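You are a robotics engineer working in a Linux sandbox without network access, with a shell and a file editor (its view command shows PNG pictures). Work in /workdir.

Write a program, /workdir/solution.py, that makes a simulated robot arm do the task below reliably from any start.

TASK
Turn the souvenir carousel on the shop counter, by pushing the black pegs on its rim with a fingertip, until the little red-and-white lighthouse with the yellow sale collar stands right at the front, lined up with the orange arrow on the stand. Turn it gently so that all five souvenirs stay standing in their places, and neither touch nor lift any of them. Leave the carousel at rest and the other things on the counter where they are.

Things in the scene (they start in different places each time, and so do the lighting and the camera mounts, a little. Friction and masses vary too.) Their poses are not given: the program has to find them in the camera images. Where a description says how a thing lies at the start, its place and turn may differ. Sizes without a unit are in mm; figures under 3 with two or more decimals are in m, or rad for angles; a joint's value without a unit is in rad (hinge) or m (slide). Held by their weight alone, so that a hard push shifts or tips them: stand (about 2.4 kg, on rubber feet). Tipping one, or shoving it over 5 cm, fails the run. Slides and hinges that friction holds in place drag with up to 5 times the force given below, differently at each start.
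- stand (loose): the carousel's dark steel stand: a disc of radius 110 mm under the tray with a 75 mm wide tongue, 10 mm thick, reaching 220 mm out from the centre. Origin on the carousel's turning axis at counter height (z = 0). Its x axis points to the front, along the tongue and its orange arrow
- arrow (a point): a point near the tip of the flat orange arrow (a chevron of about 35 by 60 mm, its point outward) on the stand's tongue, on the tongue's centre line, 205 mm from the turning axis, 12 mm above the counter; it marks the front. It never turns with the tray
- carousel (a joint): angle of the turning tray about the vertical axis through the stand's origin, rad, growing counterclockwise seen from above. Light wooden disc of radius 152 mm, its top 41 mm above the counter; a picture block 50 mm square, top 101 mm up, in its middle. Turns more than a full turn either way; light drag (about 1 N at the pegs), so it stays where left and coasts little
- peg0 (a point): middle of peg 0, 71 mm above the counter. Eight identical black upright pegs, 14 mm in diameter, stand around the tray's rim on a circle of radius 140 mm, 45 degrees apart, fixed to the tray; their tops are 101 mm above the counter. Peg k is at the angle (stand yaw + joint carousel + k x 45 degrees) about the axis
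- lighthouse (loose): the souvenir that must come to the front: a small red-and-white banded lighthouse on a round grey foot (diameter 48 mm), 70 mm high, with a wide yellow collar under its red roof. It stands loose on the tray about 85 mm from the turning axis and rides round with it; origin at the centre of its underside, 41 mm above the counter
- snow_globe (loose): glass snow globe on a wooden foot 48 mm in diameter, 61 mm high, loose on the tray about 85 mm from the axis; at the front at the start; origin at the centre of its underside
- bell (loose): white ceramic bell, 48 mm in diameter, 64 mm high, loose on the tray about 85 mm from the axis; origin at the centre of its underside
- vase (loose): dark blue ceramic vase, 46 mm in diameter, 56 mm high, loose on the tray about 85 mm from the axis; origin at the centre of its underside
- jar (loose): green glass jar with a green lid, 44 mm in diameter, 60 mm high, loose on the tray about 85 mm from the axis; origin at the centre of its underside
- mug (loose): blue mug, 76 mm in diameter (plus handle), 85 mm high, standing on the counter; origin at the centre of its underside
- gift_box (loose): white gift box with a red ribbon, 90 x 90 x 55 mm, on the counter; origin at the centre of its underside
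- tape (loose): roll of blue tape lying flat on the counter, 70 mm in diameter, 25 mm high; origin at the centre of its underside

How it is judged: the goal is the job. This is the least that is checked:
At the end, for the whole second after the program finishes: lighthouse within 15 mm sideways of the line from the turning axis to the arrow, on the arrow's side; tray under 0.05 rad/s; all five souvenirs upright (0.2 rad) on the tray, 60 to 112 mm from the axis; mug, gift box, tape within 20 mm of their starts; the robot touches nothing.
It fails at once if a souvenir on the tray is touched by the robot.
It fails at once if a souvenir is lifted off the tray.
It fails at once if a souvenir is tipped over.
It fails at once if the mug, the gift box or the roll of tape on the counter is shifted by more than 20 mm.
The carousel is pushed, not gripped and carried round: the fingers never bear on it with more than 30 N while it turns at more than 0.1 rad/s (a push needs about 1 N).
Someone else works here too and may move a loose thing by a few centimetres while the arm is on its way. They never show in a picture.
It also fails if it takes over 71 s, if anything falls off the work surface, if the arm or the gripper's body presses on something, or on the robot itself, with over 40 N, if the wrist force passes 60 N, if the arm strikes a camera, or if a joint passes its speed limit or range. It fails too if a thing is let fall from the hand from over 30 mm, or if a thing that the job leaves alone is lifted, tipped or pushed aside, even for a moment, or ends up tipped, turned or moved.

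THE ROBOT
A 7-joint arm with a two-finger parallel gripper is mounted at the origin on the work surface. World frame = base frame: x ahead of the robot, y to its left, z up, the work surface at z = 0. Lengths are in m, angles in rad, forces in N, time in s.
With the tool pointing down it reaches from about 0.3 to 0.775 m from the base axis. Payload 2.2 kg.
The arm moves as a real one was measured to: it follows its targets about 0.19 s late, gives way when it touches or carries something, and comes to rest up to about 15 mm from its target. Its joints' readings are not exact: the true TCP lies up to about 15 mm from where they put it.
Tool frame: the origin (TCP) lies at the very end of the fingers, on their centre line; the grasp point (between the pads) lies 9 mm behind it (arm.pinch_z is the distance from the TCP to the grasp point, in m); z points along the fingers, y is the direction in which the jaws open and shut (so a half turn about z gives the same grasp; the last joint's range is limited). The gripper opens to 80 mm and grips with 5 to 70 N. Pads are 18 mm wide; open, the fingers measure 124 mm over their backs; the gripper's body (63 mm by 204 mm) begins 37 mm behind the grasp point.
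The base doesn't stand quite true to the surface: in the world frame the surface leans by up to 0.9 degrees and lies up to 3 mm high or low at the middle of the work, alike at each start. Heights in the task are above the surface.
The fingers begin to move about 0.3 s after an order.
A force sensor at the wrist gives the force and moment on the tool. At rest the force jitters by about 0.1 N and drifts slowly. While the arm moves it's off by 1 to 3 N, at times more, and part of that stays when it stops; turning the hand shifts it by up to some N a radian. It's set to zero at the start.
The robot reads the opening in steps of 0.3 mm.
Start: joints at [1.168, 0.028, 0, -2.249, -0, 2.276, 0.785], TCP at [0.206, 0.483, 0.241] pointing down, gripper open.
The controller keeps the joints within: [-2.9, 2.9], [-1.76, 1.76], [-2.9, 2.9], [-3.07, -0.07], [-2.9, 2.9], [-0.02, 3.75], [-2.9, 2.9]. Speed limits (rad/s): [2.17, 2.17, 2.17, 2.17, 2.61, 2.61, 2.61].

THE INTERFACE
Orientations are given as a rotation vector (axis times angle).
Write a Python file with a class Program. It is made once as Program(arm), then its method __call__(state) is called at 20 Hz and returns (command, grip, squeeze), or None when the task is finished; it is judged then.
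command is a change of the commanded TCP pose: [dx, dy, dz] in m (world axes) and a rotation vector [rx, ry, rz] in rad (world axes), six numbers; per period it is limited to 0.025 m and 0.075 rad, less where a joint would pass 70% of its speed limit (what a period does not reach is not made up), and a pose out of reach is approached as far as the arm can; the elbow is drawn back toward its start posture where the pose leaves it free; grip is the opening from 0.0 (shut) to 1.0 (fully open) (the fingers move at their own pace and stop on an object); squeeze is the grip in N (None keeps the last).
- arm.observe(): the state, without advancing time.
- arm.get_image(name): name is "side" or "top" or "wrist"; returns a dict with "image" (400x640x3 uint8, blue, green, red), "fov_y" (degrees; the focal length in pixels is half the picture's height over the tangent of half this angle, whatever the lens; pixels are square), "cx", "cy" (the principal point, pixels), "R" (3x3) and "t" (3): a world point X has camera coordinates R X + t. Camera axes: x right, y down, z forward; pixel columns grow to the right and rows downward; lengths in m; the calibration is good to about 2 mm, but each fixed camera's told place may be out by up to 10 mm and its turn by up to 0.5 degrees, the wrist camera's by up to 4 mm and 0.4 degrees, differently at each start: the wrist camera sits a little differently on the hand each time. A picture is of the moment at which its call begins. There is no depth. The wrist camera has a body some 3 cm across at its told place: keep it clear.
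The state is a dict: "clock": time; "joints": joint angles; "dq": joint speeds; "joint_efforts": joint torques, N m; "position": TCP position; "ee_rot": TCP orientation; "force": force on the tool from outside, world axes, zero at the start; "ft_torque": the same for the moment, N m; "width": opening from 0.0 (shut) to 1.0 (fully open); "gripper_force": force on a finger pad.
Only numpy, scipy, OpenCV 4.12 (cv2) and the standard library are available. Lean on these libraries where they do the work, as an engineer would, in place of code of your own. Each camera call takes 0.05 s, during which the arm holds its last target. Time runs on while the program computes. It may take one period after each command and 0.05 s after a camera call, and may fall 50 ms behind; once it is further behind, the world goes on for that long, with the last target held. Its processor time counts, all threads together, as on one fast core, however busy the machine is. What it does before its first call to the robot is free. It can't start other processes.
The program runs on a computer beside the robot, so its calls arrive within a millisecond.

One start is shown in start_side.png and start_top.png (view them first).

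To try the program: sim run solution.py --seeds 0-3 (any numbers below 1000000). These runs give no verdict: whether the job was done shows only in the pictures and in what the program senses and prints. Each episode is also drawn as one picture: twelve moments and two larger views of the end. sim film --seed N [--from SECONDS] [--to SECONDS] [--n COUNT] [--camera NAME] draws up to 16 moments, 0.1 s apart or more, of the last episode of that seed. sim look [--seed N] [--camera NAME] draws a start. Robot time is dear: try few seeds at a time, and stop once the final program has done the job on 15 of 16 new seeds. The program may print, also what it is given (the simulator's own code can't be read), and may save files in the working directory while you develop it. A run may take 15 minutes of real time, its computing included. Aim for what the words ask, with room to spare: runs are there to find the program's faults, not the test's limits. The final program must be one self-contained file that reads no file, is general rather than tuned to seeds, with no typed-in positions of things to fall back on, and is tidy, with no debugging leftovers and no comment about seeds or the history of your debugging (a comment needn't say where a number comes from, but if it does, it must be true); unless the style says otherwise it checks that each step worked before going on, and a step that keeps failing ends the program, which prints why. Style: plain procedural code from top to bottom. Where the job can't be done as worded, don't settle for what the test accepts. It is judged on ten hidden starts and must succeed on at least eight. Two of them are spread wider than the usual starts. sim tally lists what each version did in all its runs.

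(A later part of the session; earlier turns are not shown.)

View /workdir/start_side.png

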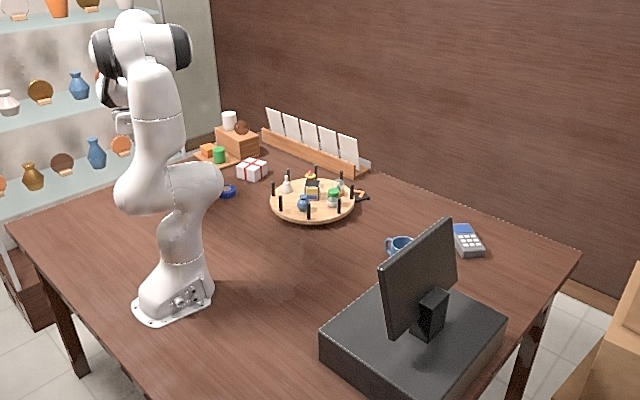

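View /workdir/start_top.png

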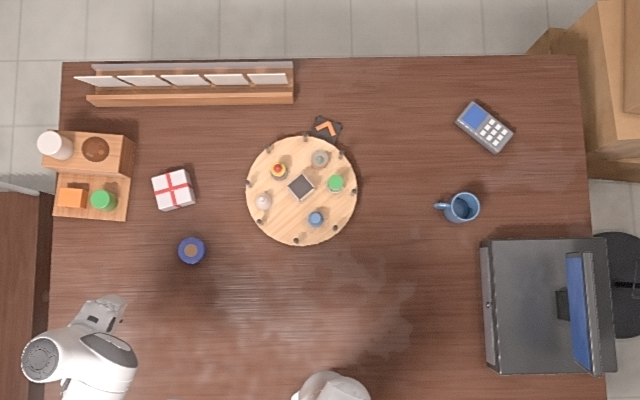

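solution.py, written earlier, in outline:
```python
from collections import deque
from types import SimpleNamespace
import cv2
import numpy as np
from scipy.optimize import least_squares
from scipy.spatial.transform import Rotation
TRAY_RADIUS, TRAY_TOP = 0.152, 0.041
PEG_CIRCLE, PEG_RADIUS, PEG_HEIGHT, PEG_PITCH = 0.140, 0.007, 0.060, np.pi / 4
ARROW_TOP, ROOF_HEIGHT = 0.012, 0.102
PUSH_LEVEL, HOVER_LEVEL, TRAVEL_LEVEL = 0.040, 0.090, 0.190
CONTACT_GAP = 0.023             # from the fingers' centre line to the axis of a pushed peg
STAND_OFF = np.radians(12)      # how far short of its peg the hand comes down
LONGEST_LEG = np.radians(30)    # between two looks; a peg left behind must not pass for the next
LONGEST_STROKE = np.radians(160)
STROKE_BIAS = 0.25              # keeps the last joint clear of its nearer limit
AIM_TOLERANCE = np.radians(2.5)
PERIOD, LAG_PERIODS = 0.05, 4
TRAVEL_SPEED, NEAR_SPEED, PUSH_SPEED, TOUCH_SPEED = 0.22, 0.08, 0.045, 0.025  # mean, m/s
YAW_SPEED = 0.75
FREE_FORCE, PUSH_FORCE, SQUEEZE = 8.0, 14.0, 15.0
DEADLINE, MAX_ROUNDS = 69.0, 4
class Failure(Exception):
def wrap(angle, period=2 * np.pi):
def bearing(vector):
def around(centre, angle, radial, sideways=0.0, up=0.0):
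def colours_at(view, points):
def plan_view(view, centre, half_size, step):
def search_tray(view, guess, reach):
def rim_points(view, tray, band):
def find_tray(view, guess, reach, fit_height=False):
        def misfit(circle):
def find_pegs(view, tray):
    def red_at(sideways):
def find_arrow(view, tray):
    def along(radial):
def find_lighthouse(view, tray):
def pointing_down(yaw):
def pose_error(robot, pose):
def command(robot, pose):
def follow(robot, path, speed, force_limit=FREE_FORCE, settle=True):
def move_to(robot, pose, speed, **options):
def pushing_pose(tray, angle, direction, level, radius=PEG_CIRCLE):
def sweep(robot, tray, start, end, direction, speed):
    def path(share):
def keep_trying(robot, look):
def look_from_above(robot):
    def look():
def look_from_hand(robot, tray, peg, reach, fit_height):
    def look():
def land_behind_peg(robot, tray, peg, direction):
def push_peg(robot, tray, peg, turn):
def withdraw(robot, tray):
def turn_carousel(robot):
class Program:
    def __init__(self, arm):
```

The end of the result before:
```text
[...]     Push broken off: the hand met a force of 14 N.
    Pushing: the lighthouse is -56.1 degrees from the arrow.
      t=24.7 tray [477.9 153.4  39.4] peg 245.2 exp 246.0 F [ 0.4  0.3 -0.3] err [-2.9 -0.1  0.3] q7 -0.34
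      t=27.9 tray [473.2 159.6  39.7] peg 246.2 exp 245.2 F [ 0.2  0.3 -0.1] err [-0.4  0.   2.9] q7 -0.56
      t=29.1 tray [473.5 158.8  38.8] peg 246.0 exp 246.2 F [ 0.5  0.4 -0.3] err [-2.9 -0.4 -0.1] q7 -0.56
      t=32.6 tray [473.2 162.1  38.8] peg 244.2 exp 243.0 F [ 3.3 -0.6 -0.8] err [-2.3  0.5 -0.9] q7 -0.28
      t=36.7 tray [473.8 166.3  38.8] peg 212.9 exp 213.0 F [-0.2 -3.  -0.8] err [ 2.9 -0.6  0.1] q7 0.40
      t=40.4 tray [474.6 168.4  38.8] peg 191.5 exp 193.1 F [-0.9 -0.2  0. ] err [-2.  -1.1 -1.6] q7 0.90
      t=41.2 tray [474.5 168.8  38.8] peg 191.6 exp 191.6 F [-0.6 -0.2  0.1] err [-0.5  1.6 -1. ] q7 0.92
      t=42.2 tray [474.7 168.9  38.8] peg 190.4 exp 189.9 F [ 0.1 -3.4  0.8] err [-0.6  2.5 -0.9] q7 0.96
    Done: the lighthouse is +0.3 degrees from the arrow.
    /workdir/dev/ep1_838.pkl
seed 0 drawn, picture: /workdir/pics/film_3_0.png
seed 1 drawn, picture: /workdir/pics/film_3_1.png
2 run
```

```bash
cd /workdir; cat > dev/c.py <<'E'
import pickle,cv2,numpy as np,sys
sys.path.insert(0,'.')
from solution import *
ims=[]
def px(v,P):
    f=200/np.tan(np.radians(v['fov_y'])/2);l=P@np.transpose(v['R'])+v['t'];return f*l[...,:2]/l[...,2:]+(v['cx'],v['cy'])
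for f in sys.argv[1:]:
  f,sel=f.split(':')
  log,sh=pickle.load(open(f,'rb'))
  w=[s for s in sh if s[0]=='wrist']
  for k in eval(sel):
    n,st,v=w[k];im=v['image'].copy()
    if 'fit' in v:
        T,p=v['fit']
        for q in px(v,around(T,np.radians(np.arange(0,360,4)),.152)): cv2.circle(im,tuple(np.round(q).astype(int).clip(-9999,9999).tolist()),1,(0,255,0),-1)
        for q in px(v,around(T,p+np.arange(8)*PEG_PITCH,.14,0,.06)): cv2.circle(im,tuple(np.round(q).astype(int).clip(-9999,9999).tolist()),3,(0,0,255),-1)
    Rm=Rotation.from_rotvec(st['ee_rot'])
    for q in px(v,st['position']+Rm.apply([[.009,-.015,0],[.009,0,0],[.009,.015,0]])): cv2.circle(im,tuple(np.round(q).astype(int).tolist()),2,(255,0,255),-1)
    cv2.putText(im,'%.1f'%st['clock'],(5,20),0,.7,(255,255,255),2);ims.append(im)
while len(ims)%3: ims.append(ims[0]*0)
cv2.imwrite('m.png',np.vstack([np.hstack(ims[i:i+3]) for i in range(0,len(ims),3)]))
E
python3 dev/c.py "dev/ep0_838.pkl:[0]" "dev/ep1_838.pkl:[0,2,3,7,8,9,10,11]"
python3 -c "
import pickle,numpy as np,sys
sys.path.insert(0,'.')
from solution import *
log,sh=pickle.load(open('dev/ep1_838.pkl','rb'))
T=np.array([.4735,.158,0])
for st,tr in log[::3]:
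  if 5<st['clock']<17 or 32<st['clock']<41:
    d=tr[0][:3]-T;m=st['position']-T;a=bearing(m)
    er=np.array([np.cos(a),np.sin(a),0]);et=np.array([-er[1],er[0],0])
    print('%.2f ang %.1f r %.1f z %.1f err r %.1f t %.1f z %.1f F r %.1f t %.1f z %.1f Tz %.3f'%(st['clock'],np.degrees(a)%360,1e3*np.hypot(*m[:2]),m[2]*1e3,(m-d)@er*1e3,(m-d)@et*1e3,(m-d)[2]*1e3,st['force']@er,st['force']@et,st['force'][2],st['ft_torque'][2]))
"
```

View /workdir/m.png

```text
5.12 ang 312.9 r 52.5 z 228.2 err r -2.8 t -1.0 z 3.7 F r -0.2 t 1.1 z 0.5 Tz -0.003
5.28 ang 306.7 r 57.6 z 224.6 err r -5.0 t -4.9 z 7.7 F r -0.3 t 0.9 z 0.2 Tz -0.010
5.42 ang 303.1 r 67.1 z 217.1 err r -5.3 t -7.0 z 10.3 F r -0.4 t 0.5 z -0.1 Tz -0.010
5.58 ang 301.5 r 79.9 z 204.4 err r -4.3 t -7.0 z 9.4 F r -0.2 t 1.2 z 0.3 Tz -0.009
5.72 ang 300.1 r 93.8 z 188.2 err r -3.2 t -7.3 z 6.0 F r -0.6 t 0.8 z -0.2 Tz -0.007
5.88 ang 298.6 r 107.3 z 171.7 err r -2.8 t -8.3 z 2.4 F r -0.5 t 0.4 z -0.2 Tz -0.014
6.03 ang 298.1 r 120.5 z 157.8 err r -2.1 t -8.1 z 0.7 F r -0.1 t 0.6 z -0.3 Tz -0.016
6.17 ang 298.4 r 132.4 z 146.5 err r -1.2 t -6.3 z 0.2 F r -0.4 t 0.3 z -0.0 Tz -0.007
6.33 ang 298.9 r 142.1 z 137.3 err r -0.3 t -4.1 z -0.5 F r -0.4 t 0.5 z -0.5 Tz -0.006
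6.47 ang 299.3 r 149.1 z 130.4 err r 0.6 t -2.2 z -1.6 F r 0.1 t 1.1 z -0.4 Tz -0.004
6.62 ang 299.8 r 152.7 z 126.4 err r 1.5 t -0.7 z -2.9 F r -0.3 t 1.1 z -0.1 Tz -0.013
6.78 ang 300.3 r 153.2 z 125.6 err r 1.8 t 0.6 z -3.5 F r -0.4 t 0.8 z -0.0 Tz -0.003
6.92 ang 300.7 r 152.6 z 126.1 err r 1.1 t 1.8 z -3.0 F r -0.6 t 0.9 z -0.0 Tz -0.010
7.08 ang 300.9 r 152.1 z 126.2 err r 0.7 t 2.3 z -2.9 F r -0.4 t 0.9 z 0.3 Tz -0.006
7.22 ang 300.9 r 152.0 z 126.1 err r 0.6 t 2.3 z -3.0 F r -0.1 t 0.8 z 0.0 Tz -0.013
7.38 ang 300.9 r 152.0 z 126.0 err r 0.6 t 2.3 z -3.1 F r -0.4 t 0.7 z 0.1 Tz -0.007
7.53 ang 300.9 r 152.0 z 125.9 err r 0.6 t 2.3 z -3.2 F r -0.4 t 0.6 z -0.1 Tz -0.014
7.67 ang 300.9 r 152.0 z 125.8 err r 0.6 t 2.3 z -3.2 F r -0.3 t 0.7 z 0.1 Tz -0.005
7.83 ang 300.9 r 152.0 z 125.8 err r 0.6 t 2.4 z -3.3 F r -0.4 t 0.9 z 0.3 Tz -0.012
7.97 ang 301.0 r 152.0 z 125.8 err r 0.5 t 2.4 z -3.3 F r -0.1 t 0.8 z 0.1 Tz -0.015
8.12 ang 301.0 r 152.0 z 126.3 err r 0.6 t 2.6 z -2.8 F r -0.1 t 0.9 z 0.2 Tz -0.003
8.28 ang 301.1 r 152.1 z 127.1 err r 0.7 t 2.9 z -2.0 F r -0.5 t 0.5 z 0.1 Tz -0.015
8.43 ang 301.2 r 152.3 z 127.9 err r 0.9 t 3.2 z -1.2 F r -0.2 t 0.5 z 0.0 Tz -0.009
8.57 ang 301.3 r 152.4 z 128.5 err r 1.0 t 3.4 z -0.6 F r -0.3 t 0.5 z -0.0 Tz -0.010
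8.72 ang 301.3 r 152.4 z 128.8 err r 1.0 t 3.5 z -0.2 F r -0.4 t 0.7 z -0.0 Tz -0.012
8.88 ang 301.3 r 152.6 z 129.1 err r 1.2 t 3.5 z -0.0 F r -0.4 t 0.5 z 0.2 Tz -0.009
9.07 ang 301.1 r 152.6 z 129.1 err r 1.1 t 2.8 z -0.0 F r -0.3 t 0.5 z 0.0 Tz -0.005
9.22 ang 300.8 r 152.1 z 129.0 err r 0.9 t 2.1 z -0.0 F r -0.1 t 0.9 z 0.2 Tz -0.013
9.38 ang 300.6 r 149.7 z 128.8 err r 1.7 t 1.5 z -0.0 F r 0.1 t 0.2 z 0.1 Tz -0.006
9.53 ang 300.5 r 146.0 z 128.6 err r 1.1 t 1.3 z -0.1 F r -0.5 t 0.5 z -0.1 Tz -0.006
9.68 ang 300.3 r 144.1 z 128.7 err r -0.5 t 0.7 z 0.0 F r -0.5 t 1.0 z 0.0 Tz -0.004
9.82 ang 300.0 r 144.0 z 128.9 err r -0.7 t 0.2 z 0.2 F r -0.5 t 0.6 z 0.2 Tz -0.009
10.03 ang 299.9 r 144.4 z 129.0 err r -0.3 t -0.2 z 0.3 F r -0.4 t 0.6 z -0.0 Tz -0.004
10.18 ang 299.7 r 144.4 z 128.4 err r -0.3 t -0.6 z 1.8 F r -0.4 t 0.8 z 0.4 Tz -0.009
10.32 ang 299.2 r 143.8 z 126.4 err r -0.9 t -1.9 z 5.7 F r -0.0 t 0.8 z 0.5 Tz -0.016
10.47 ang 298.6 r 143.2 z 121.2 err r -1.6 t -3.4 z 9.2 F r -0.2 t 0.9 z 0.4 Tz -0.015
10.62 ang 298.4 r 143.1 z 111.2 err r -1.8 t -4.0 z 9.3 F r 0.1 t 1.0 z -0.4 Tz -0.009
10.78 ang 298.3 r 143.0 z 98.4 err r -1.8 t -4.5 z 6.3 F r -0.8 t 0.6 z 0.0 Tz -0.011
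10.93 ang 297.9 r 142.8 z 86.4 err r -2.1 t -5.4 z 2.2 F r -0.3 t 0.8 z -0.2 Tz -0.012
11.07 ang 297.7 r 142.6 z 78.5 err r -2.3 t -5.9 z -1.0 F r -0.6 t 0.4 z -0.1 Tz -0.009
11.22 ang 298.2 r 143.0 z 76.0 err r -1.9 t -4.7 z -2.6 F r -0.4 t 0.5 z -0.2 Tz -0.013
11.38 ang 299.1 r 144.0 z 76.7 err r -1.0 t -2.5 z -1.9 F r -0.2 t 1.1 z 0.1 Tz -0.005
11.53 ang 299.7 r 144.7 z 77.8 err r -0.3 t -0.9 z -0.8 F r -0.2 t 0.7 z -0.1 Tz -0.011
11.68 ang 299.9 r 145.1 z 78.1 err r 0.1 t -0.1 z -0.5 F r -0.1 t 0.7 z 0.0 Tz -0.007
11.82 ang 299.8 r 145.8 z 78.1 err r 0.8 t 1.7 z -0.5 F r -0.3 t 0.6 z -0.0 Tz -0.003
11.97 ang 299.5 r 146.7 z 78.1 err r 1.8 t 4.8 z -0.6 F r 0.1 t 0.6 z 0.2 Tz -0.010
12.12 ang 298.5 r 146.8 z 76.4 err r 1.9 t 6.9 z -2.2 F r -0.1 t 1.2 z -0.1 Tz -0.006
12.28 ang 296.5 r 147.0 z 73.2 err r 2.2 t 7.5 z -5.4 F r -0.5 t 0.9 z -0.2 Tz -0.010
12.43 ang 293.9 r 147.7 z 70.8 err r 2.8 t 6.8 z -7.8 F r -0.2 t 0.5 z 0.3 Tz -0.013
12.57 ang 291.2 r 148.0 z 71.4 err r 3.1 t 5.5 z -7.2 F r -0.0 t 3.4 z -0.9 Tz -0.051
12.72 ang 289.6 r 148.2 z 74.2 err r 3.3 t 6.0 z -4.4 F r 0.4 t 2.2 z -0.5 Tz -0.032
12.88 ang 288.5 r 148.1 z 77.0 err r 3.2 t 6.2 z -1.6 F r 0.6 t 4.3 z -1.2 Tz -0.042
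13.03 ang 287.5 r 147.8 z 78.4 err r 2.8 t 5.1 z -0.2 F r 0.8 t 3.6 z -0.9 Tz -0.047
13.18 ang 286.6 r 147.3 z 78.9 err r 2.2 t 3.1 z 0.2 F r 1.0 t 3.7 z -1.0 Tz -0.041
13.32 ang 286.0 r 146.9 z 79.0 err r 1.8 t 1.6 z 0.4 F r 1.0 t 4.1 z -1.1 Tz -0.033
13.53 ang 285.6 r 146.6 z 79.1 err r 1.6 t 0.6 z 0.5 F r 1.0 t 4.1 z -1.1 Tz -0.035
13.68 ang 285.4 r 146.6 z 79.4 err r 1.7 t 1.4 z 0.8 F r 0.9 t 3.1 z 0.8 Tz -0.013
13.82 ang 284.5 r 146.9 z 80.7 err r 2.1 t 3.2 z 2.1 F r 1.9 t 4.4 z -0.3 Tz -0.017
13.97 ang 282.2 r 146.8 z 80.5 err r 2.3 t 4.0 z 1.9 F r 1.5 t 4.2 z 1.6 Tz -0.017
14.12 ang 278.8 r 146.4 z 80.2 err r 2.3 t 4.2 z 1.5 F r -0.5 t 3.8 z 6.9 Tz -0.101
14.28 ang 275.6 r 146.4 z 82.1 err r 2.7 t 6.0 z 3.5 F r 1.5 t 3.9 z 4.2 Tz -0.048
14.43 ang 271.1 r 146.3 z 82.3 err r 3.0 t 4.9 z 3.7 F r 1.7 t 3.9 z 3.8 Tz -0.031
14.57 ang 266.3 r 146.0 z 81.9 err r 3.0 t 3.2 z 3.3 F r 1.3 t 3.2 z 4.4 Tz -0.021
14.72 ang 262.0 r 145.6 z 81.6 err r 3.0 t 1.4 z 3.0 F r 2.2 t 3.2 z 4.9 Tz -0.025
14.88 ang 258.3 r 145.2 z 81.5 err r 2.9 t -0.4 z 2.8 F r 2.3 t 3.3 z 5.3 Tz -0.014
15.03 ang 255.5 r 145.0 z 81.3 err r 2.9 t -2.1 z 2.7 F r 2.8 t 3.3 z 5.1 Tz -0.015
15.18 ang 254.1 r 145.0 z 81.2 err r 2.9 t -3.3 z 2.6 F r 2.2 t 3.0 z 5.1 Tz -0.017
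15.32 ang 253.8 r 145.0 z 81.2 err r 3.0 t -3.7 z 2.6 F r 2.3 t 3.1 z 5.1 Tz 0.004
15.47 ang 253.8 r 145.0 z 81.2 err r 3.0 t -3.7 z 2.6 F r 2.6 t 2.9 z 5.2 Tz -0.003
15.62 ang 253.8 r 145.0 z 81.2 err r 3.0 t -3.7 z 2.6 F r 2.6 t 3.0 z 5.0 Tz 0.003
15.78 ang 253.8 r 145.0 z 81.2 err r 2.9 t -3.7 z 2.6 F r 3.0 t 3.0 z 5.1 Tz 0.004
15.93 ang 253.8 r 144.9 z 81.2 err r 2.8 t -3.7 z 2.6 F r 3.5 t 2.9 z 5.2 Tz 0.020
16.07 ang 253.8 r 144.8 z 81.2 err r 2.8 t -3.8 z 2.6 F r 4.1 t 3.1 z 5.4 Tz 0.016
16.23 ang 253.8 r 144.8 z 81.2 err r 2.7 t -3.8 z 2.5 F r 4.3 t 2.8 z 5.7 Tz 0.022
16.38 ang 253.8 r 144.8 z 81.1 err r 2.7 t -3.8 z 2.5 F r 4.6 t 2.9 z 5.8 Tz 0.035
16.52 ang 253.8 r 144.7 z 81.2 err r 2.7 t -3.7 z 2.6 F r 4.9 t 2.6 z 5.2 Tz 0.038
16.68 ang 253.8 r 144.7 z 81.2 err r 2.6 t -3.7 z 2.6 F r 5.2 t 2.1 z 5.4 Tz 0.055
16.82 ang 253.9 r 144.6 z 81.1 err r 2.6 t -3.6 z 2.5 F r 5.8 t 1.5 z 6.2 Tz 0.071
16.98 ang 253.9 r 144.6 z 81.0 err r 2.5 t -3.5 z 2.4 F r 6.1 t 0.9 z 7.1 Tz 0.082
32.11 ang 255.6 r 140.7 z 77.1 err r -0.3 t 5.7 z -1.8 F r 0.5 t 3.4 z -1.1 Tz -0.031
32.26 ang 254.9 r 141.0 z 79.0 err r -0.1 t 5.9 z 0.2 F r 0.4 t 3.3 z -1.0 Tz -0.047
32.41 ang 254.0 r 141.0 z 79.7 err r -0.0 t 4.3 z 0.8 F r -0.4 t 3.4 z -1.1 Tz -0.037
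32.56 ang 253.4 r 140.9 z 79.7 err r -0.2 t 2.7 z 0.9 F r -0.4 t 3.5 z -1.0 Tz -0.040
32.76 ang 253.0 r 140.9 z 79.7 err r -0.2 t 1.7 z 0.9 F r -0.6 t 3.3 z -0.7 Tz -0.041
32.91 ang 252.7 r 140.9 z 79.6 err r -0.2 t 1.7 z 0.8 F r -0.7 t 3.8 z -0.3 Tz -0.044
33.06 ang 251.8 r 140.9 z 79.5 err r -0.1 t 2.8 z 0.7 F r 0.1 t 3.7 z 0.1 Tz -0.034
33.21 ang 249.8 r 140.8 z 79.4 err r 0.1 t 3.7 z 0.5 F r 0.5 t 3.9 z 0.5 Tz -0.030
33.36 ang 246.5 r 140.7 z 79.1 err r 0.2 t 3.8 z 0.3 F r 0.8 t 3.6 z 0.6 Tz -0.025
33.51 ang 242.3 r 140.5 z 78.9 err r 0.4 t 3.1 z 0.1 F r 1.1 t 3.5 z 1.0 Tz -0.017
33.66 ang 237.6 r 140.5 z 78.7 err r 0.6 t 2.0 z -0.2 F r -0.1 t 3.4 z 0.7 Tz -0.029
33.81 ang 232.9 r 140.5 z 78.5 err r 0.8 t 0.9 z -0.4 F r -0.2 t 3.3 z -0.3 Tz -0.019
33.96 ang 228.5 r 140.7 z 78.4 err r 1.1 t 0.0 z -0.5 F r 0.0 t 3.9 z -0.5 Tz -0.043
34.11 ang 224.8 r 140.9 z 78.3 err r 1.4 t -0.9 z -0.6 F r -0.2 t 2.9 z -1.1 Tz -0.047
34.26 ang 222.0 r 141.1 z 78.2 err r 1.7 t -1.7 z -0.6 F r -0.3 t 3.2 z -0.6 Tz -0.048
34.41 ang 220.4 r 141.4 z 78.4 err r 2.0 t -2.2 z -0.5 F r -0.2 t 2.6 z -1.1 Tz -0.052
34.56 ang 220.0 r 141.5 z 78.5 err r 2.2 t -2.5 z -0.3 F r -0.2 t 3.4 z -1.1 Tz -0.039
34.71 ang 220.0 r 141.6 z 78.5 err r 2.2 t -2.5 z -0.3 F r 0.3 t 3.2 z -1.1 Tz -0.032
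34.86 ang 220.0 r 141.6 z 78.5 err r 2.2 t -2.5 z -0.3 F r -0.1 t 3.1 z -1.1 Tz -0.032
35.01 ang 220.0 r 141.6 z 78.5 err r 2.2 t -2.5 z -0.3 F r -0.0 t 3.2 z -1.1 Tz -0.034
35.16 ang 220.0 r 141.6 z 78.5 err r 2.2 t -2.5 z -0.3 F r -0.0 t 3.2 z -1.1 Tz -0.031
35.31 ang 220.0 r 141.6 z 78.5 err r 2.2 t -2.5 z -0.3 F r -0.0 t 3.2 z -1.2 Tz -0.041
35.46 ang 220.0 r 141.5 z 78.5 err r 2.2 t -2.5 z -0.3 F r -0.1 t 3.3 z -1.2 Tz -0.032
35.61 ang 220.0 r 141.5 z 78.5 err r 2.2 t -2.5 z -0.3 F r 0.1 t 3.3 z -1.3 Tz -0.030
35.76 ang 220.0 r 141.5 z 78.5 err r 2.1 t -2.5 z -0.3 F r 0.2 t 3.2 z -1.2 Tz -0.032
35.91 ang 220.0 r 141.5 z 78.6 err r 2.1 t -2.5 z -0.3 F r 0.5 t 3.1 z -1.2 Tz -0.021
36.06 ang 220.0 r 141.4 z 78.6 err r 2.1 t -2.5 z -0.3 F r 0.6 t 3.0 z -1.4 Tz -0.018
36.21 ang 220.0 r 141.4 z 78.6 err r 2.0 t -2.4 z -0.2 F r 0.9 t 3.2 z -1.6 Tz -0.005
36.36 ang 220.0 r 141.3 z 78.6 err r 2.0 t -2.4 z -0.2 F r 1.4 t 2.5 z -1.2 Tz -0.002
36.51 ang 220.0 r 141.3 z 78.7 err r 1.9 t -2.4 z -0.2 F r 1.7 t 2.5 z -1.0 Tz 0.006
36.66 ang 220.1 r 141.2 z 78.7 err r 1.8 t -2.4 z -0.1 F r 2.1 t 2.2 z -0.8 Tz 0.014
36.86 ang 220.1 r 141.0 z 78.8 err r 1.7 t -2.3 z -0.1 F r 2.0 t 1.5 z -0.5 Tz 0.017
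37.01 ang 220.1 r 141.0 z 78.8 err r 1.7 t -0.3 z -0.0 F r 2.5 t 1.5 z 0.1 Tz 0.032
37.16 ang 219.9 r 140.9 z 78.7 err r 1.9 t 4.9 z -0.1 F r 5.4 t 2.9 z 1.5 Tz 0.068
37.31 ang 218.6 r 141.0 z 78.5 err r 2.5 t 10.2 z -0.3 F r 5.8 t 3.6 z 2.4 Tz 0.097
37.46 ang 214.4 r 140.7 z 78.3 err r 2.3 t 10.1 z -0.5 F r 6.3 t 3.5 z 3.3 Tz 0.096
37.61 ang 208.4 r 140.2 z 78.1 err r 1.7 t 5.7 z -0.8 F r 5.6 t 2.6 z 2.7 Tz 0.102
37.76 ang 202.8 r 140.3 z 78.0 err r 1.6 t 0.6 z -0.8 F r 4.7 t 3.0 z 0.9 Tz 0.071
37.91 ang 199.0 r 140.4 z 77.9 err r 1.7 t -2.7 z -0.9 F r 4.8 t 2.3 z 1.8 Tz 0.067
38.06 ang 197.7 r 140.4 z 77.9 err r 1.8 t -4.0 z -0.9 F r 4.4 t 2.5 z 1.0 Tz 0.074
38.21 ang 197.6 r 140.4 z 77.9 err r 1.7 t -4.1 z -0.9 F r 4.4 t 2.9 z 1.0 Tz 0.066
38.36 ang 197.6 r 140.3 z 78.0 err r 1.7 t -4.1 z -0.9 F r 3.9 t 2.8 z 0.8 Tz 0.060
38.51 ang 197.6 r 140.3 z 78.0 err r 1.7 t -4.1 z -0.8 F r 3.9 t 2.9 z 0.3 Tz 0.051
38.66 ang 197.6 r 140.3 z 78.0 err r 1.7 t -4.0 z -0.8 F r 3.3 t 2.2 z -0.0 Tz 0.043
38.81 ang 197.7 r 140.0 z 78.4 err r 1.4 t -4.0 z -0.4 F r 1.8 t 1.6 z -0.5 Tz 0.022
38.96 ang 197.7 r 139.0 z 79.1 err r 0.3 t -3.9 z 0.2 F r 1.1 t 0.7 z -0.3 Tz 0.005
39.11 ang 197.7 r 137.2 z 80.1 err r -1.5 t -3.9 z 1.3 F r 0.8 t -0.1 z 0.2 Tz -0.003
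39.26 ang 197.8 r 136.0 z 80.8 err r -2.7 t -3.7 z 1.9 F r 0.5 t -0.6 z 0.3 Tz -0.002
39.41 ang 198.0 r 135.7 z 80.9 err r -3.0 t -3.1 z 2.0 F r 0.8 t -0.3 z 0.2 Tz -0.000
39.56 ang 198.3 r 135.6 z 80.9 err r -3.1 t -2.4 z 2.1 F r 0.9 t -0.1 z 0.3 Tz 0.003
39.71 ang 198.6 r 135.5 z 81.0 err r -3.2 t -1.8 z 2.1 F r 0.7 t -0.2 z 0.1 Tz 0.001
39.86 ang 198.8 r 135.4 z 81.0 err r -3.3 t -1.3 z 2.1 F r 0.8 t -0.4 z 0.1 Tz 0.006
40.01 ang 198.9 r 135.3 z 81.0 err r -3.3 t -0.9 z 2.2 F r 1.0 t -0.4 z -0.0 Tz 0.005
40.16 ang 199.0 r 135.4 z 81.0 err r -3.2 t -0.7 z 2.1 F r 0.5 t -0.6 z 0.3 Tz 0.000
40.31 ang 199.1 r 136.1 z 80.6 err r -2.6 t -0.5 z 1.7 F r 0.7 t -0.4 z 0.1 Tz -0.006
40.51 ang 199.2 r 137.2 z 80.0 err r -1.5 t -0.3 z 1.2 F r 0.7 t -0.5 z -0.0 Tz 0.004
40.66 ang 199.2 r 137.6 z 79.8 err r -0.9 t 0.5 z 1.0 F r 0.7 t -0.2 z -0.0 Tz -0.002
40.81 ang 199.0 r 137.5 z 79.8 err r -0.2 t 3.1 z 1.0 F r 0.6 t -0.3 z 0.2 Tz 0.003
40.96 ang 198.4 r 137.5 z 79.9 err r 0.1 t 3.4 z 1.0 F r 0.6 t -0.3 z 0.3 Tz -0.003
```

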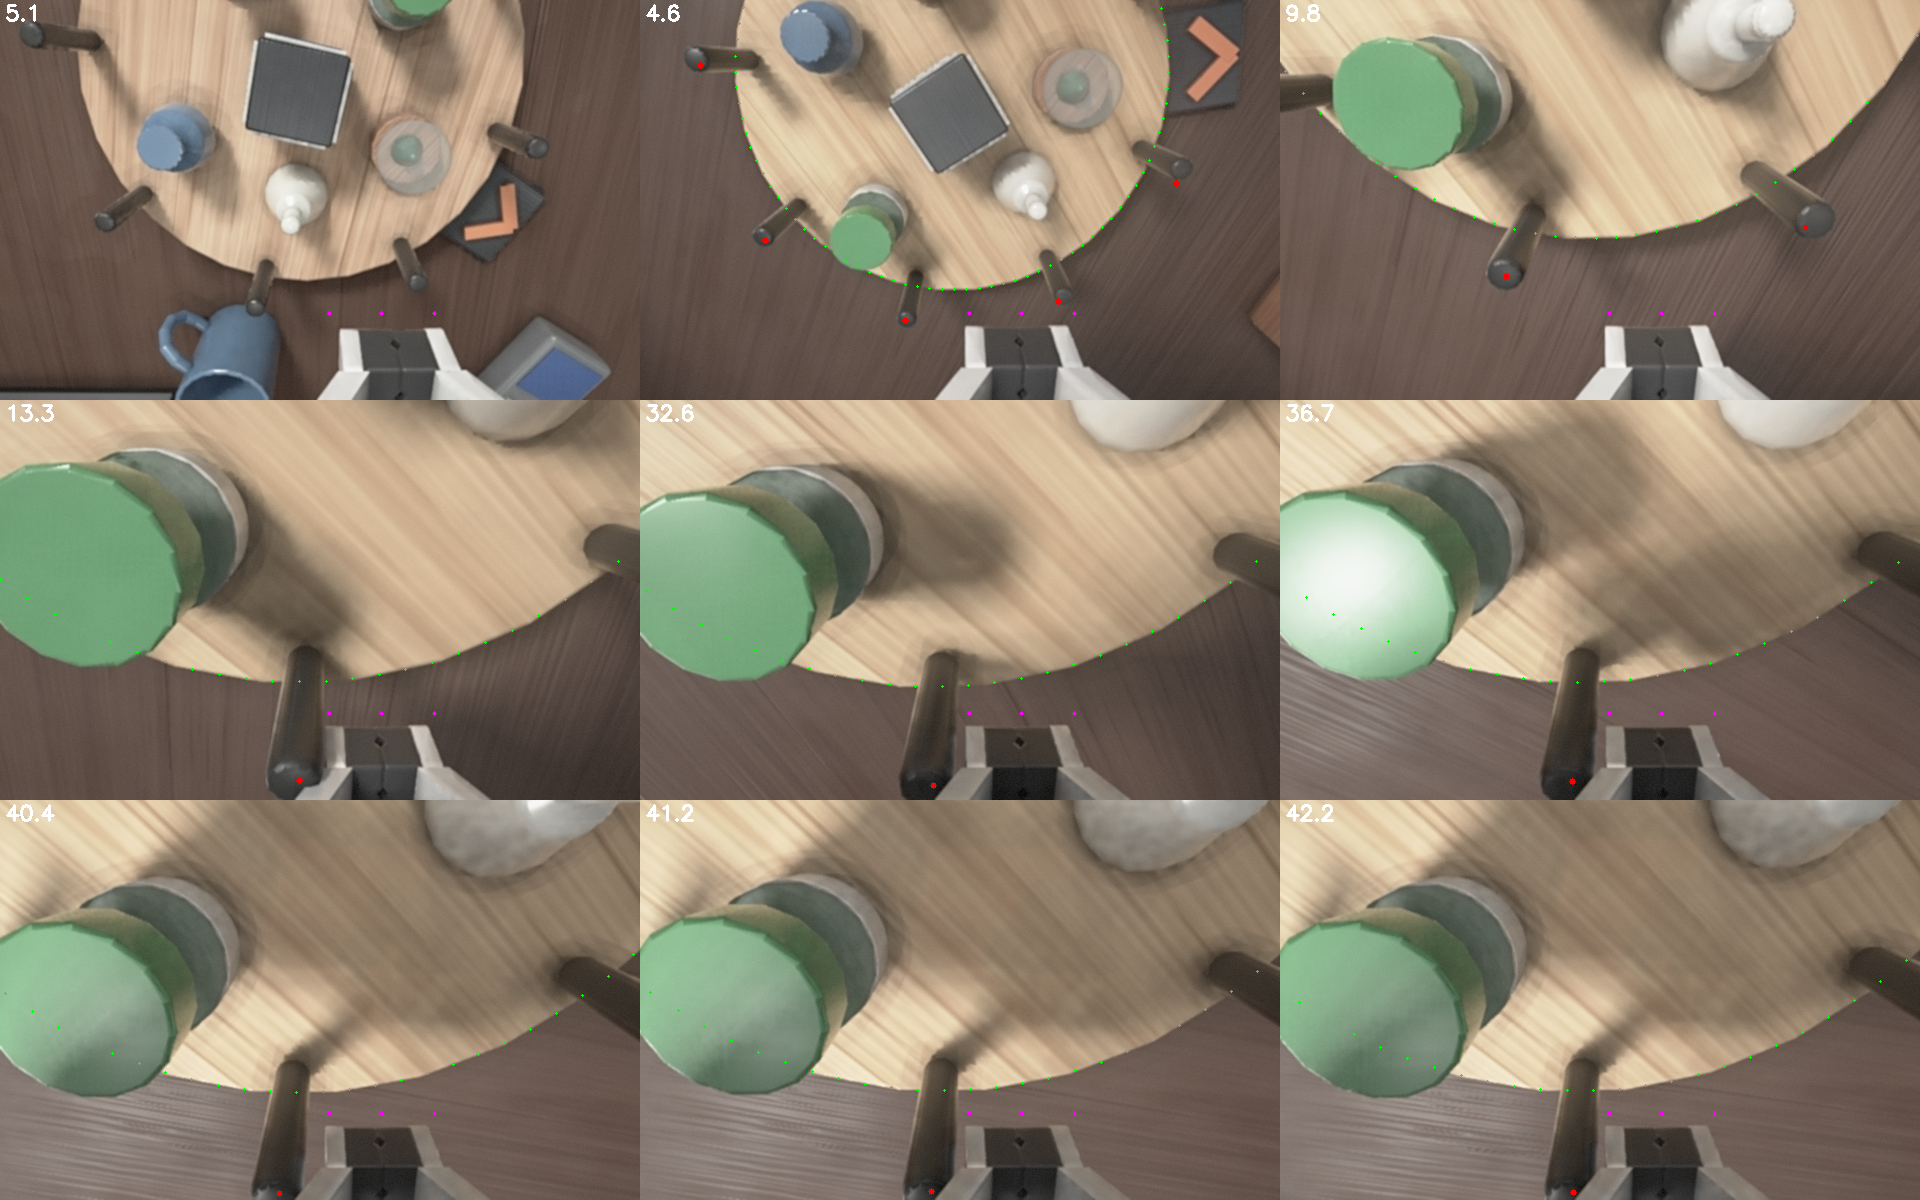

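```bash
cd /workdir; cat > dev/d.py <<'E'
import pickle,cv2,numpy as np,sys
sys.path.insert(0,'.')
from solution import *
def px(v,P,k=0):
    f=200/np.tan(np.radians(v['fov_y'])/2);l=P@np.transpose(v['R'])+v['t'];u=l[...,:2]/l[...,2:];return f*u*(1+k*(u*u).sum(-1,keepdims=True))+(v['cx'],v['cy'])
from scipy.spatial import cKDTree
W=lambda f:[s[2] for s in pickle.load(open(f,'rb'))[1] if s[0]=='wrist']
p=W('dev/probe.pkl');e0=W('dev/ep0_838.pkl');e1=W('dev/ep1_838.pkl')
cases=[(p[1],[.515,-.04],[(224,92),(268,195),(362,238),(464,206),(530,112)]),
(p[2],[.515,-.04],[(178,51),(246,195),(372,249),(508,209),(609,76)]),
(p[3],[.515,-.04],[(121,189),(338,276),(567,210)]),
(e0[0],[.5,-.14],[(30,35),(105,221),(255,306),(418,283),(538,147)]),
(e1[0],[.48,.15],[(56,58),(124,236),(267,318),(424,297),(543,167)])]
for v,g,tops in cases:
    T=find_tray(v,np.r_[g,.041],.09,True);rim=px(v,rim_points(v,T,.004));tops=np.array(tops,float)
    print('flat',(T*1e3).round(1),v['fov_y'])
    for usek,uset in((0,0),(0,1),(1,0),(1,1)):
      best=None
      for ph in np.radians([0,15,30]):
        def res(x):
            Rm=Rotation.from_rotvec([x[4]*uset,x[5]*uset,0]);k=x[6]*usek
            c=px(v,x[:3]+Rm.apply(around(0,np.linspace(0,2*np.pi,3000),.1515)),k)
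            d,i=cKDTree(c).query(rim);i=i.clip(1,2998);t=c[i+1]-c[i-1];t/=np.linalg.norm(t,axis=1)[:,None];e=rim-c[i]
            q=px(v,x[:3]+Rm.apply(around(0,x[3]+np.arange(8)*np.pi/4,.14,0,.06)),k)
            j=cKDTree(q).query(tops)[1]
            return np.r_[(e[:,0]*t[:,1]-e[:,1]*t[:,0])*.3,(q[j]-tops).ravel()]
        f=least_squares(res,[*T,ph,0,0,0],loss='soft_l1',x_scale=[.01,.01,.01,.1,.1,.1,.1])
        if best is None or f.cost<best.cost:best=f
      x=best.x;print('  k',usek,'tilt',uset,(x[:3]*1e3).round(1),np.degrees(x[3:6]).round(1),x[6].round(3),'cost',round(best.cost,1))
E
python3 dev/d.py
```

```text
flat [517.3 -45.3  45.4] 54.08941921382184
  k 0 tilt 0 [516.8 -44.8  46.5] [40.1  0.   0. ] 0.0 cost 12.1
  k 0 tilt 1 [516.  -43.6  45.6] [41.2 -1.8 -0.9] 0.0 cost 4.5
  k 1 tilt 0 [515.4 -44.6  43.6] [-4.7 -0.   0. ] 0.027 cost 11.4
  k 1 tilt 1 [516.5 -43.7  46.7] [-3.8 -1.9 -1. ] -0.011 cost 4.4
flat [517.9 -40.5  46. ] 54.08941921382184
  k 0 tilt 0 [517.  -40.   46.4] [-274.4    0.     0. ] 0.0 cost 17.8
  k 0 tilt 1 [516.  -38.5  45.9] [-3.3 -1.6 -1.1] 0.0 cost 3.7
  k 1 tilt 0 [514.5 -39.7  42. ] [-4.3  4.6  0. ] 0.037 cost 15.3
  k 1 tilt 1 [516.1 -38.5  46.1] [-3.3 -1.6 -1.2] -0.002 cost 3.7
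flat [516.7 -34.2  43.9] 54.08941921382184
  k 0 tilt 0 [515.4 -34.1  43.4] [-3.9  0.   0. ] 0.0 cost 10.7
  k 0 tilt 1 [515.2 -31.8  44.5] [-2.7 -1.5 -1. ] 0.0 cost 3.1
  k 1 tilt 0 [514.6 -34.   41.6] [-273.9    4.6   -0. ] 0.023 cost 8.7
  k 1 tilt 1 [515.4 -31.7  44.8] [-2.7 -1.6 -1. ] -0.003 cost 3.1
flat [ 524.  -150.1   42.9] 54.08941921382184
  k 0 tilt 0 [ 524.  -147.8   45.3] [77.6  0.   0. ] 0.0 cost 37.3
  k 0 tilt 1 [ 523.2 -145.9   44.2] [33.6 -2.3 -0.6] 0.0 cost 5.2
  k 1 tilt 0 [ 523.4 -143.1   52.6] [-11.8   0.    0. ] -0.071 cost 26.6
  k 1 tilt 1 [ 523.2 -145.9   44.2] [33.6 -2.3 -0.6] 0.0 cost 5.2
flat [480.  150.7  39.1] 54.08941921382184
  k 0 tilt 0 [479.3 152.3  41. ] [8.6 0.  0. ] 0.0 cost 41.7
  k 0 tilt 1 [477.5 154.5  40. ] [ 9.5 -2.2 -1.6] 0.0 cost 8.2
  k 1 tilt 0 [476.7 158.   50. ] [ 8.9  4.3 -0. ] -0.091 cost 28.7
  k 1 tilt 1 [477.7 154.1  39.1] [ 9.5 -2.3 -1.6] 0.009 cost 8.2
```

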